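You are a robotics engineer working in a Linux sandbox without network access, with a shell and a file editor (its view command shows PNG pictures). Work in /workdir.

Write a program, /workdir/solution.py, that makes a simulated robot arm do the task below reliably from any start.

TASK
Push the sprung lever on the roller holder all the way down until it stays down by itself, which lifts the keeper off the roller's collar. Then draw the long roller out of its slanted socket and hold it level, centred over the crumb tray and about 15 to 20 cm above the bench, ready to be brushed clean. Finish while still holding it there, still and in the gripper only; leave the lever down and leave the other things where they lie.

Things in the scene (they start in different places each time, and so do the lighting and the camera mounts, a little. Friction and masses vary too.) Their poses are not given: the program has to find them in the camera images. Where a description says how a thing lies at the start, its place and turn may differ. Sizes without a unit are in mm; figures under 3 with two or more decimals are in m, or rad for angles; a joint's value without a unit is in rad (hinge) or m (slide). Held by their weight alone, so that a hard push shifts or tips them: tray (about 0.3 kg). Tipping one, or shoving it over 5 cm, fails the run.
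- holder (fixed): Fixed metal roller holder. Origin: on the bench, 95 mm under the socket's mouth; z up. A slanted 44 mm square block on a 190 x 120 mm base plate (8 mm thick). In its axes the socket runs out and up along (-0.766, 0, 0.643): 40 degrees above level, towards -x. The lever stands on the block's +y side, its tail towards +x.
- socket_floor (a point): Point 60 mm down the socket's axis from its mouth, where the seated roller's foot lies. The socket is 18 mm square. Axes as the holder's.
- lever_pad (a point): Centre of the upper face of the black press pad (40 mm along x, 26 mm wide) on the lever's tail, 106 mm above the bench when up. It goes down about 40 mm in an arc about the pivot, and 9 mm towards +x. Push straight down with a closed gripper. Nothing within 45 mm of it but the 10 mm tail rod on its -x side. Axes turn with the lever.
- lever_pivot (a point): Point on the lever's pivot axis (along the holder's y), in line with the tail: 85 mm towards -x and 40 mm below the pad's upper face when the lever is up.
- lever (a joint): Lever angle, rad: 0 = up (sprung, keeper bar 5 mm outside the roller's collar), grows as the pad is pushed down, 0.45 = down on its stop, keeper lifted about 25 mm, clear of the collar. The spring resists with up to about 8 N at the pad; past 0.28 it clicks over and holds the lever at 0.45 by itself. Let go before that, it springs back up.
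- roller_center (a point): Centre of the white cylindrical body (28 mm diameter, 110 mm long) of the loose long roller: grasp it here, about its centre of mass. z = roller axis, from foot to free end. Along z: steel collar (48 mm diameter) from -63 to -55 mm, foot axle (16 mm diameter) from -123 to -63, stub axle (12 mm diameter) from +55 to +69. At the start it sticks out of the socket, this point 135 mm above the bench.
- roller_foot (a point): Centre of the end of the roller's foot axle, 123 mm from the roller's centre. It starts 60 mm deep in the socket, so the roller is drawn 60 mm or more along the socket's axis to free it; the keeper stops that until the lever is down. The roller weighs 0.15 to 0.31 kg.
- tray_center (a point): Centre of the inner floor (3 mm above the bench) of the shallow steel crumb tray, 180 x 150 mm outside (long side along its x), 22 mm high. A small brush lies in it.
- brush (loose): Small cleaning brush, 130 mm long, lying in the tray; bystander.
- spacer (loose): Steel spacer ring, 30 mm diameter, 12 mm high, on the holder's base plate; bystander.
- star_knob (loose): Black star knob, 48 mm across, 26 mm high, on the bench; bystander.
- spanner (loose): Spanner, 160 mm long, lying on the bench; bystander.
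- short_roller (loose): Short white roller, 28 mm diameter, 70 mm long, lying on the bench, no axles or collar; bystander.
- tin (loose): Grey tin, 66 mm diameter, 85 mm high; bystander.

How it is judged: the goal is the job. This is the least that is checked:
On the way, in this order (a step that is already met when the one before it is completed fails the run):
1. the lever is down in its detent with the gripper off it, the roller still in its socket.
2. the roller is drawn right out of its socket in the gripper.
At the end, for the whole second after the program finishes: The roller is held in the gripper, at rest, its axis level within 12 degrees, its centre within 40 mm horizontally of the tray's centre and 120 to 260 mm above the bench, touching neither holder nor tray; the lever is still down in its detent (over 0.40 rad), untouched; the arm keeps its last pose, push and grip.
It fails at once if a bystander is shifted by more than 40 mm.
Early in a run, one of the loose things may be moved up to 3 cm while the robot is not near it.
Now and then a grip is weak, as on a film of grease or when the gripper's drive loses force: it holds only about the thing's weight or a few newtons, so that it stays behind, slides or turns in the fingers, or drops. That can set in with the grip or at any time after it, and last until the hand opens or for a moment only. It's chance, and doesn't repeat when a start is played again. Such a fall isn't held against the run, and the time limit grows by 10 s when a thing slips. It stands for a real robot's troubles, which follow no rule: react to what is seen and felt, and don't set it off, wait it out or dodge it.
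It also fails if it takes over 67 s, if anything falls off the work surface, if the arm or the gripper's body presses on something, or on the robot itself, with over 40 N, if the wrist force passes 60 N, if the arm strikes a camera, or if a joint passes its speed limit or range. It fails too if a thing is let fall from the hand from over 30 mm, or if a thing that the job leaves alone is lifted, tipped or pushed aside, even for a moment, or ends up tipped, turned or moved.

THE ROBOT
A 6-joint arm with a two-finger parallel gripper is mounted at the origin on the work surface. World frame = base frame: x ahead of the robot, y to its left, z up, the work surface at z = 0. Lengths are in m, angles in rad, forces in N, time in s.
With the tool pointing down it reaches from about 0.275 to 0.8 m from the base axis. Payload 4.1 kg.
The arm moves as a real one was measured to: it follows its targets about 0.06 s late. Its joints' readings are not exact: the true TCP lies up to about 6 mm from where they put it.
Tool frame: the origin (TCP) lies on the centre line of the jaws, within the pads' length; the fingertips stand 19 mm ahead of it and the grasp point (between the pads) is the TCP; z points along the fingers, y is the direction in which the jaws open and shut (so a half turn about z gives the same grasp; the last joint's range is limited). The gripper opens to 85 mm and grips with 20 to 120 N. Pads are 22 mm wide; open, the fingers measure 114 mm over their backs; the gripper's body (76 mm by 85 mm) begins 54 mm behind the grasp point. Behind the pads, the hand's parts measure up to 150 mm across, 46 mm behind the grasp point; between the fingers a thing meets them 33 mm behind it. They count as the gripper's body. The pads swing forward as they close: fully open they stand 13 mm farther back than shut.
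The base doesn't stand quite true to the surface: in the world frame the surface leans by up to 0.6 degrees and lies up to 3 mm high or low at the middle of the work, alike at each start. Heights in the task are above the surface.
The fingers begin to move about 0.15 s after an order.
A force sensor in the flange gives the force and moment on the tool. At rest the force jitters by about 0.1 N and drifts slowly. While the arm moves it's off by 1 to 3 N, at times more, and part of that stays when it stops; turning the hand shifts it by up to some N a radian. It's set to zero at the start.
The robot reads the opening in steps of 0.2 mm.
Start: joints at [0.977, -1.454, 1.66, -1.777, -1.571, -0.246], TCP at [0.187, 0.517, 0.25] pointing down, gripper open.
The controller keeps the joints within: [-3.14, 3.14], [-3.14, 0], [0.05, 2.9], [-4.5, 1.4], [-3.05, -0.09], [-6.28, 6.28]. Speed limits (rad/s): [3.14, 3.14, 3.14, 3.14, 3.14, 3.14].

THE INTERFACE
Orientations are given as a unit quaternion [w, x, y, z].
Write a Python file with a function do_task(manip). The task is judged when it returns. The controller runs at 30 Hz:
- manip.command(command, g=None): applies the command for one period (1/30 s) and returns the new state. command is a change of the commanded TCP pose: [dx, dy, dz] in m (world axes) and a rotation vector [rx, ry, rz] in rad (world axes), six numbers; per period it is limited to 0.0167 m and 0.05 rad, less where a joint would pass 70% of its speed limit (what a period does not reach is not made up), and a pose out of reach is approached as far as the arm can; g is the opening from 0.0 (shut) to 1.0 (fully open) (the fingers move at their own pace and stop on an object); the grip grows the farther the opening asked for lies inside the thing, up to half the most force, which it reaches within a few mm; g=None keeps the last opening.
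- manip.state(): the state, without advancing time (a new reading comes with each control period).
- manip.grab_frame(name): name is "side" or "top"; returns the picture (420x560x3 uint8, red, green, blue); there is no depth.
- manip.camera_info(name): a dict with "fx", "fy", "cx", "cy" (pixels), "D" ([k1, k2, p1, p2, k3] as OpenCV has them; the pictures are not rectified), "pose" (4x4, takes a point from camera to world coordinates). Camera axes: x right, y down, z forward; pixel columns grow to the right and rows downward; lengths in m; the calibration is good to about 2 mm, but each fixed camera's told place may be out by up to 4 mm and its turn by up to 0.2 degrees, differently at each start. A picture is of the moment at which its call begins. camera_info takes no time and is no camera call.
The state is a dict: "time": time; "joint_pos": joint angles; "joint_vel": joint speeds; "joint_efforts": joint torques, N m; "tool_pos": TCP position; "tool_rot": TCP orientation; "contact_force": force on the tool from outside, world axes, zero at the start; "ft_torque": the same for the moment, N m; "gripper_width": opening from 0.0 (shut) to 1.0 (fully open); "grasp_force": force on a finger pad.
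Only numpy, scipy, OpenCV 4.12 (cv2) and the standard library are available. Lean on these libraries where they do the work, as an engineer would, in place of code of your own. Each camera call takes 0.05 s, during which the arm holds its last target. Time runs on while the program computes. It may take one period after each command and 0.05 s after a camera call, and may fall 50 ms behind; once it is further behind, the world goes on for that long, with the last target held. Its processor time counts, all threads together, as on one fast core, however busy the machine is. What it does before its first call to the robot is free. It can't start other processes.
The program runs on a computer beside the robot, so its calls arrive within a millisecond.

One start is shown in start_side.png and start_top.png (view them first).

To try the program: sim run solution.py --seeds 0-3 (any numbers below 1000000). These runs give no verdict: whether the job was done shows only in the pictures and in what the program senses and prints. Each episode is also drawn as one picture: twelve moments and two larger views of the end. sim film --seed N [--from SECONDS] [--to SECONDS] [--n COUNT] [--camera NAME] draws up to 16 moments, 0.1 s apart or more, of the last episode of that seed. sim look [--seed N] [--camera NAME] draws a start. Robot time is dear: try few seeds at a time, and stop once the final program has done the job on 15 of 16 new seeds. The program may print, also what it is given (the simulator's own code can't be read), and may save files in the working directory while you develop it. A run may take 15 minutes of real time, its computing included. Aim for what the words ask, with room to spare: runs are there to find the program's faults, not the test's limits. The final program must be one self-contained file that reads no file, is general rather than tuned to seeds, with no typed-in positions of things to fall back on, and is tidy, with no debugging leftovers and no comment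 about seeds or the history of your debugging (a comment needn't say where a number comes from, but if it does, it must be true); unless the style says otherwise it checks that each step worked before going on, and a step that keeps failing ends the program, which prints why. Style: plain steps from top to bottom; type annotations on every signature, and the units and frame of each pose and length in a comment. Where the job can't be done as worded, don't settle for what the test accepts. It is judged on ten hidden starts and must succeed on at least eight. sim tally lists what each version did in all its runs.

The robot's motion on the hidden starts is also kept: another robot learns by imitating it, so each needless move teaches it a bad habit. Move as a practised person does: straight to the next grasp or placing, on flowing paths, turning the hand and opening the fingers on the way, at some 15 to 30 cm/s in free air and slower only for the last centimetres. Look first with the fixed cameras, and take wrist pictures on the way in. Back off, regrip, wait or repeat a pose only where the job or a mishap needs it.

View /workdir/start_side.png

View /workdir/start_top.png

```bash
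cd /workdir; ls -la; sim --help; sim run --help; sim look --help; sim film --help; nproc; python3 -c "import cv2,scipy,numpy,sys;print(cv2.__version__,scipy.__version__,numpy.__version__,sys.version)"
```

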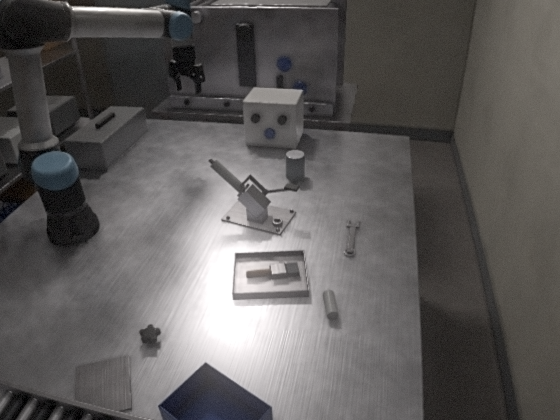

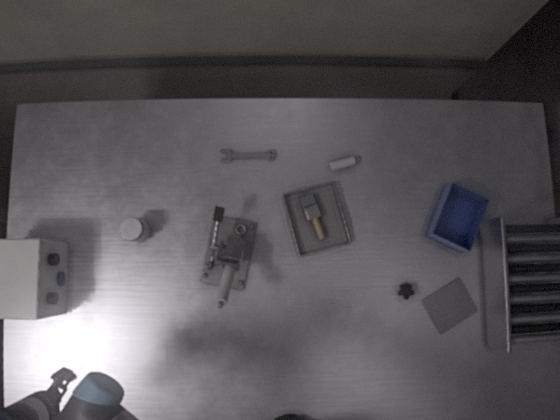

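```text
total 592
drwxr-xr-x  3 agent agent   4096 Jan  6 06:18 .
drwxr-xr-x 23 root  root    4096 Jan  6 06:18 ..
drwxr-xr-x  2 agent agent   4096 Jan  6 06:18 pics
-rw-r--r--  1 agent agent 313989 Jan  1  1970 start_side.png
-rw-r--r--  1 agent agent 275729 Jan  1  1970 start_top.png
usage: sim [-h] {run,look,film,tally} ...

positional arguments:
  {run,look,film,tally}

options:
  -h, --help            show this help message and exit
usage: sim run [-h] [--seeds SEEDS] [--film] program

positional arguments:
  program

options:
  -h, --help     show this help message and exit
  --seeds SEEDS
  --film
usage: sim look [-h] [--seed SEED] [--camera CAMERA]

options:
  -h, --help       show this help message and exit
  --seed SEED
  --camera CAMERA
usage: sim film [-h] [--seed SEED] [--from START] [--to STOP] [--n N]
                [--camera CAMERA]

options:
  -h, --help       show this help message and exit
  --seed SEED
  --from START
  --to STOP
  --n N
  --camera CAMERA
4
4.12.0 1.16.1 2.3.5 3.13.15 (main, Aug  5 2026, 12:25:43) [GCC 15.3.0]
```

```bash
cd /workdir; mkdir -p data; cat > cap.py <<'E'
import numpy as np, pickle, os, time
def do_task(manip):
    d={}
    for n in ("top","side"):
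        d[n]=[manip.grab_frame(n) for _ in range(4)]
        d[n+"_info"]=manip.camera_info(n)
    d["state"]=manip.state()
    k=len(os.listdir("/workdir/data"))
    pickle.dump(d,open(f"/workdir/data/{time.time_ns()}_{os.getpid()}.pkl","wb"))
    print(d["top_info"],d["side_info"],d["state"])
E
time sim run cap.py --seeds 0-1; ls data pics; time sim look --seed 2; ls pics
```

```text
seed 0: ran (1.7 s)
  peaks (forces smoothed over 0.04 s; joint_speed as a share of its limit): {'wrist_N': 0.02, 'joint_speed': 0.0}
  printed:
    {'fx': 451.7282140776166, 'fy': 451.7282140776166, 'cx': 277.709952065364, 'cy': 208.15107118089807, 'D': array([-0.13078169,  0.        ,  0.        ,  0.        ,  0.        ]), 'pose': array([[-5.90529356e-03, -9.89009865e-01,  1.47731560e-01,
             4.70321459e-01],
           [-9.99981985e-01,  5.68163298e-03, -1.93591752e-03,
             3.57326885e-02],
           [ 1.07528502e-03, -1.47740331e-01, -9.89025600e-01,
             1.23309054e+00],
           [ 0.00000000e+00,  0.00000000e+00,  0.00000000e+00,
             1.00000000e+00]])} {'fx': 448.7750067518345, 'fy': 448.7750067518345, 'cx': 283.51609405957964, 'cy': 211.19977693854003, 'D': array([-0.13400139,  0.        ,  0.        ,  0.        ,  0.        ]), 'pose': array([[ 0.97455924,  0.13778364, -0.17677655,  0.84270512],
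           [ 0.22375858, -0.55272454,  0.80276253, -0.87712134],
           [ 0.0128988 , -0.82189491, -0.56949308,  0.75313334],
           [ 0.        ,  0.        ,  0.        ,  1.        ]])} {'time': 0.4, 'joint_pos': array([ 0.976908, -1.4535  ,  1.660008, -1.777296, -1.570788, -0.246096]), 'joint_vel': array([ 0.00131459, -0.00071722,  0.00062619,  0.00059386,  0.00140826,
           -0.00117095]), 'joint_efforts': array([ 1.02812571e-01, -2.80688513e+01, -2.26651751e+01, -2.51492843e+00,
            1.18437999e-03, -3.55027888e-04]), 'tool_pos': array([0.18743024, 0.51705719, 0.25030186]), 'tool_rot': array([-2.40082415e-06,  8.18786647e-01,  5.74097925e-01, -5.37622544e-06]), 'contact_force': array([0.05356222, 0.06743552, 0.07880763]), 'ft_torque': array([-0.01362996,  0.00383705,  0.01851397]), 'grasp_force': 0.0, 'gripper_width': 1.0001405152224825}
seed 1: ran (1.7 s)
  peaks (forces smoothed over 0.04 s; joint_speed as a share of its limit): {'wrist_N': 0.02, 'joint_speed': 0.0}
  printed:
    {'fx': 451.7282140776166, 'fy': 451.7282140776166, 'cx': 277.709952065364, 'cy': 208.15107118089807, 'D': array([-0.13078169,  0.        ,  0.        ,  0.        ,  0.        ]), 'pose': array([[-2.00216577e-02, -9.87499629e-01,  1.56344543e-01,
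             4.55215995e-01],
           [-9.99793385e-01,  2.03242029e-02,  3.36576551e-04,
             4.55294453e-02],
           [-3.50994743e-03, -1.56305501e-01, -9.87702521e-01,
             1.25569834e+00],
           [ 0.00000000e+00,  0.00000000e+00,  0.00000000e+00,
             1.00000000e+00]])} {'fx': 448.7750067518345, 'fy': 448.7750067518345, 'cx': 283.51609405957964, 'cy': 211.19977693854003, 'D': array([-0.13400139,  0.        ,  0.        ,  0.        ,  0.        ]), 'pose': array([[ 0.97872659,  0.10326065, -0.17728931,  0.84217027],
           [ 0.20428603, -0.57054533,  0.79545285, -0.86259759],
           [-0.01901261, -0.81474859, -0.57950259,  0.76732305],
           [ 0.        ,  0.        ,  0.        ,  1.        ]])} {'time': 0.4, 'joint_pos': array([ 0.976896, -1.453488,  1.659996, -1.777308, -1.570812, -0.246108]), 'joint_vel': array([-0.00202455,  0.00107373,  0.00064923, -0.00127506,  0.00027139,
           -0.00010464]), 'joint_efforts': array([ 1.10249108e-01, -2.80636820e+01, -2.26590201e+01, -2.51625764e+00,
            3.05830598e-03,  5.41198116e-03]), 'tool_pos': array([0.18744605, 0.51705825, 0.25030246]), 'tool_rot': array([6.66300407e-06, 8.18786647e-01, 5.74097925e-01, 4.51550941e-06]), 'contact_force': array([ 0.17615117,  0.0129859 , -0.0412883 ]), 'ft_torque': array([-0.0039207 ,  0.01187344,  0.00071829]), 'grasp_force': 0.0, 'gripper_width': 1.0001405152224825}
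2 run
data:
1799216325116720160_877.pkl
1799216325231080462_876.pkl

pics:
picture: /workdir/pics/look_1.png
look_1.png

real	0m13.520s
user	0m0.052s
sys	0m0.031s

real	0m5.877s
user	0m0.080s
sys	0m0.014s
```

```bash
cd /workdir; sed -i '/print(/d' cap.py; sim run cap.py --seeds 2-15 | tail -3; python3 -c "
import cv2;print(cv2.imread('pics/look_1.png').shape)"; sim tally
cat > sheet.py <<'E'
import pickle,glob,cv2,numpy as np
fs=sorted(glob.glob('data/*.pkl'))
for cam in ('top','side'):
  for k in range(0,len(fs),8):
    ims=[pickle.load(open(f,'rb'))[cam][0][...,::-1] for f in fs[k:k+8]]
    ims+= [ims[0]*0]*(9-len(ims))
    cv2.imwrite(f'pics/sheet_{cam}{k//8}.png',np.vstack([np.hstack(ims[i*3:i*3+3]) for i in range(3)]))
E
python3 sheet.py
```

View /workdir/pics/look_1.png

View /workdir/pics/sheet_top0.png

View /workdir/pics/sheet_side0.png

```text
seed 15: ran (1.7 s)
  peaks (forces smoothed over 0.04 s; joint_speed as a share of its limit): {'wrist_N': 0.02, 'joint_speed': 0.0}
14 run
(420, 560, 3)
version 1, cap.py: 2 runs, on seeds 0-1; peak wrist force 0 N, highest fall 0 mm, largest shift of a thing to be left alone 0 mm
version 2, cap.py: 14 runs, on seeds 2-15; peak wrist force 0 N, highest fall 0 mm, largest shift of a thing to be left alone 0 mm
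The program as it stands hasn't run.
```

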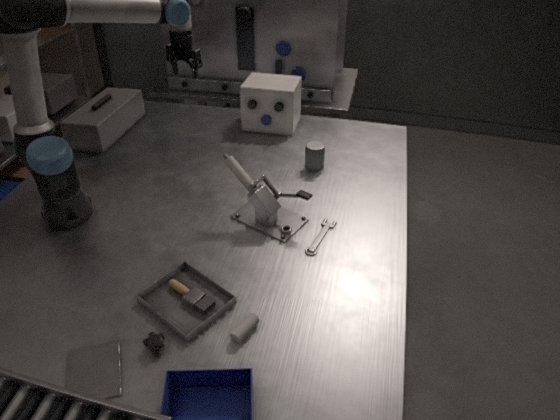

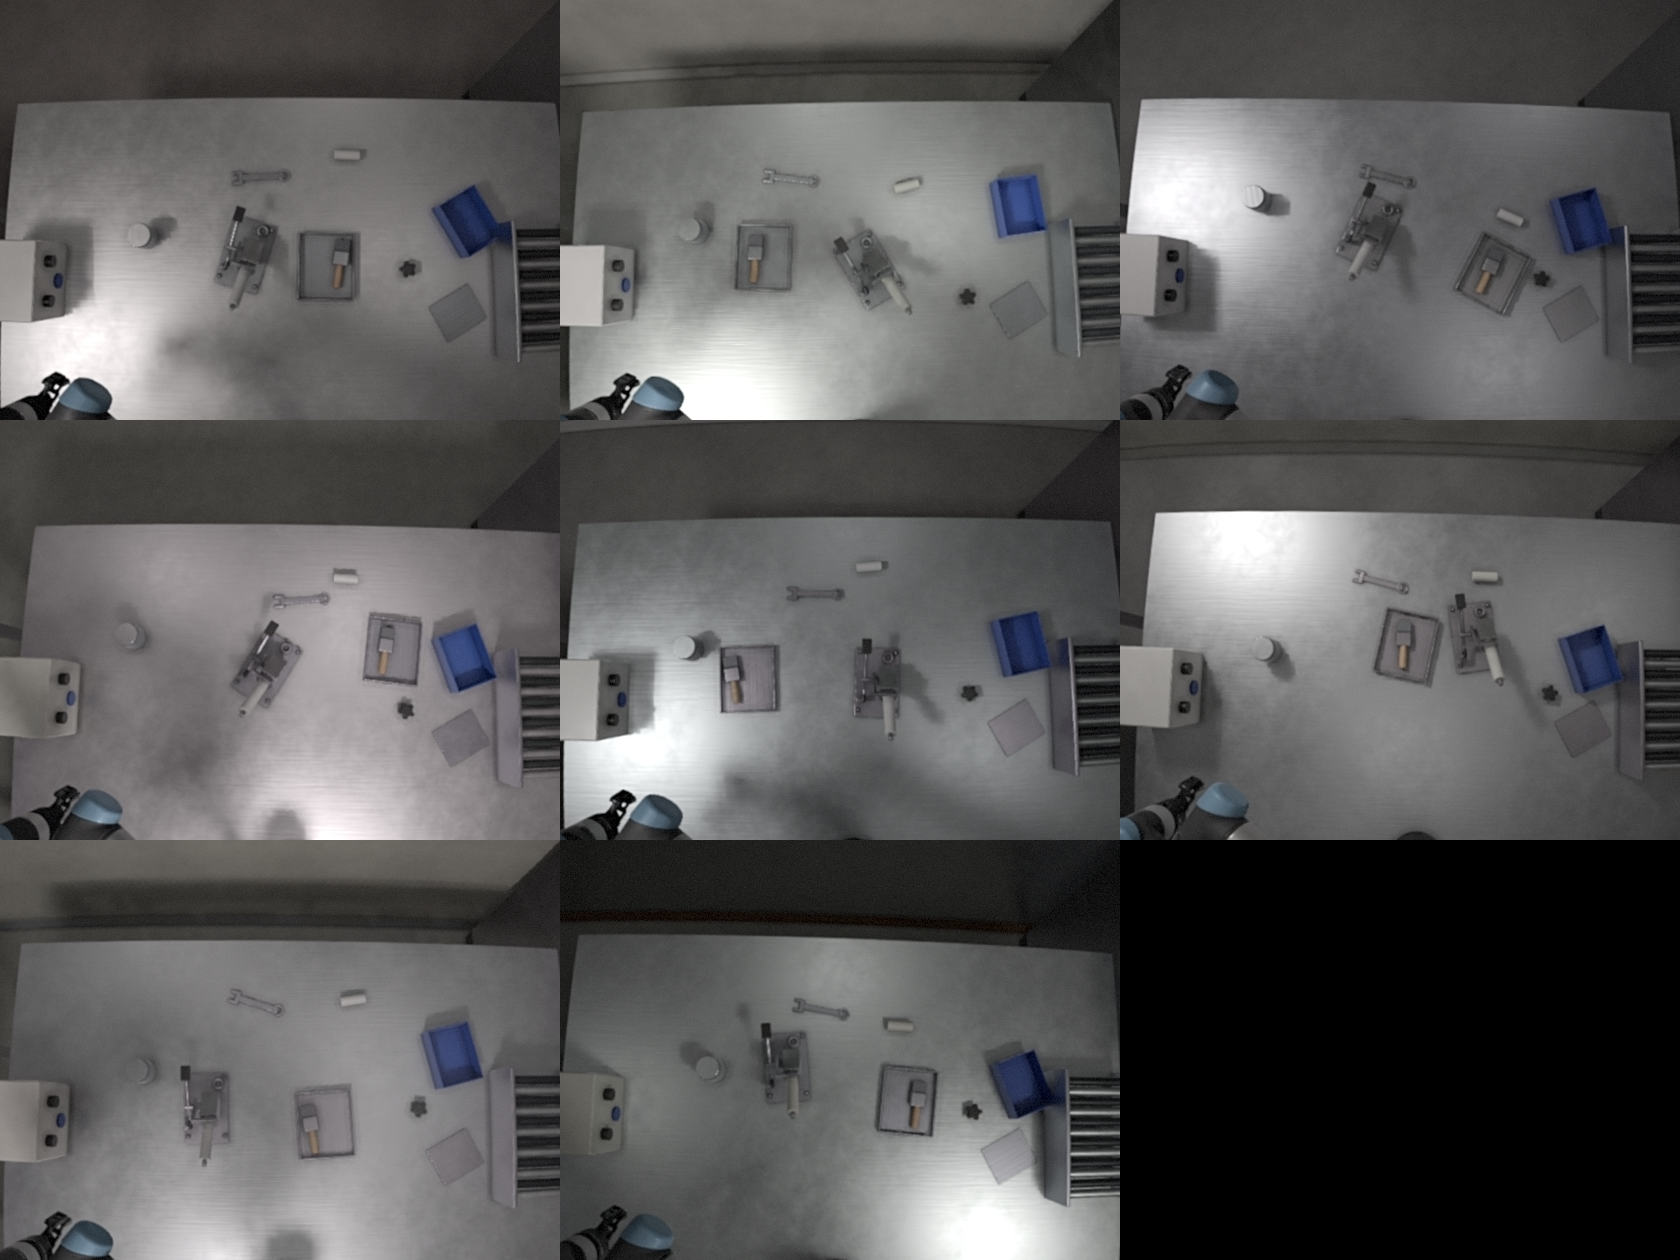

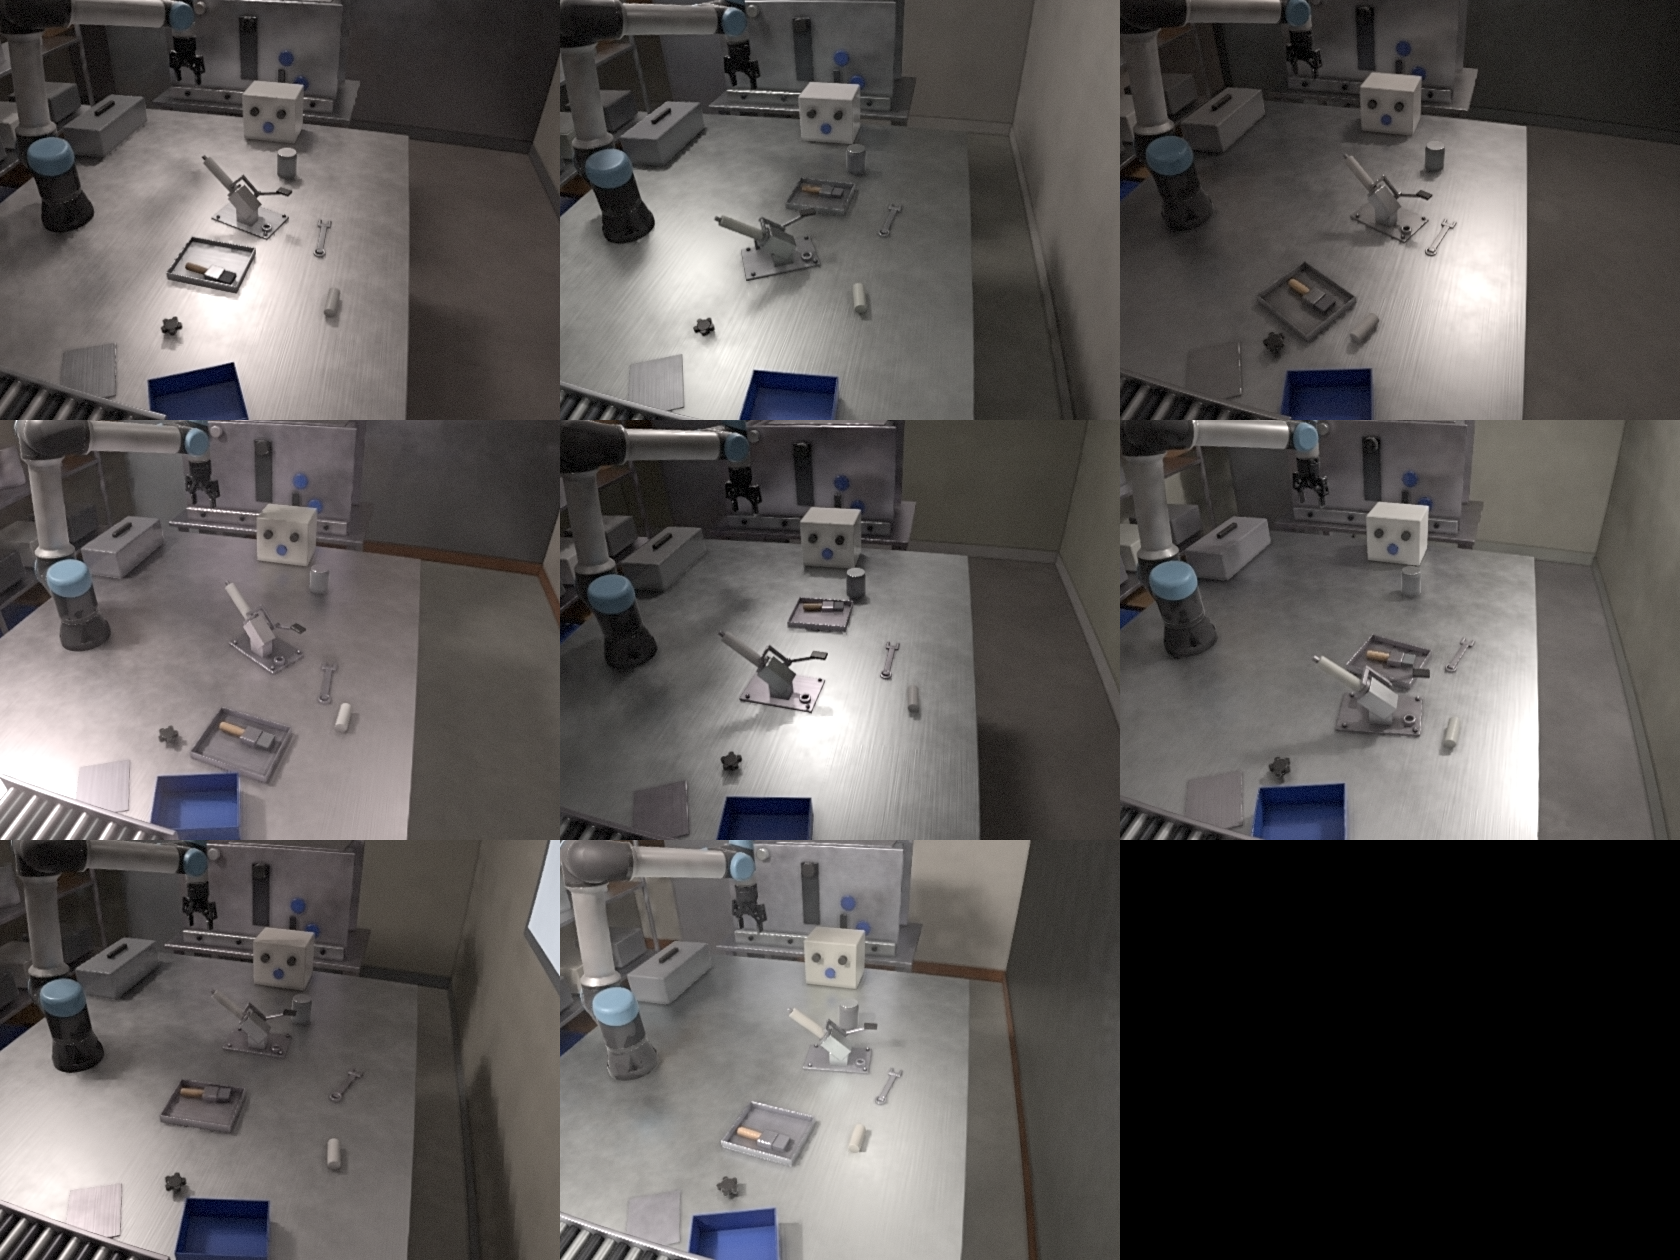

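```bash
cd /workdir; cat > zoom.py <<'E'
import pickle,glob,cv2,numpy as np
fs=sorted(glob.glob('data/*.pkl'))
def crop(i,cam,u,v,r=55,s=7):
    d=pickle.load(open(fs[i],'rb'))
    im=np.mean(d[cam],0)[v-r:v+r,u-r:u+r,::-1]
    im=(im-im.min())/(np.percentile(im,99.7)-im.min())
    return cv2.resize((255*np.clip(im,0,1)**.8).astype(np.uint8),None,fx=s,fy=s,interpolation=cv2.INTER_CUBIC)
cv2.imwrite('pics/z.png',np.vstack([np.hstack([crop(4,'top',318,268),crop(4,'side',215,248)]),np.hstack([crop(1,'top',312,270),crop(1,'side',210,235)])]))
d=pickle.load(open(fs[4],'rb'));print(np.std(np.array(d['top'],float),0).mean())
E
python3 zoom.py
```

View /workdir/pics/z.png

View /workdir/pics/sheet_top1.png

```text
1.4026251228525048
```

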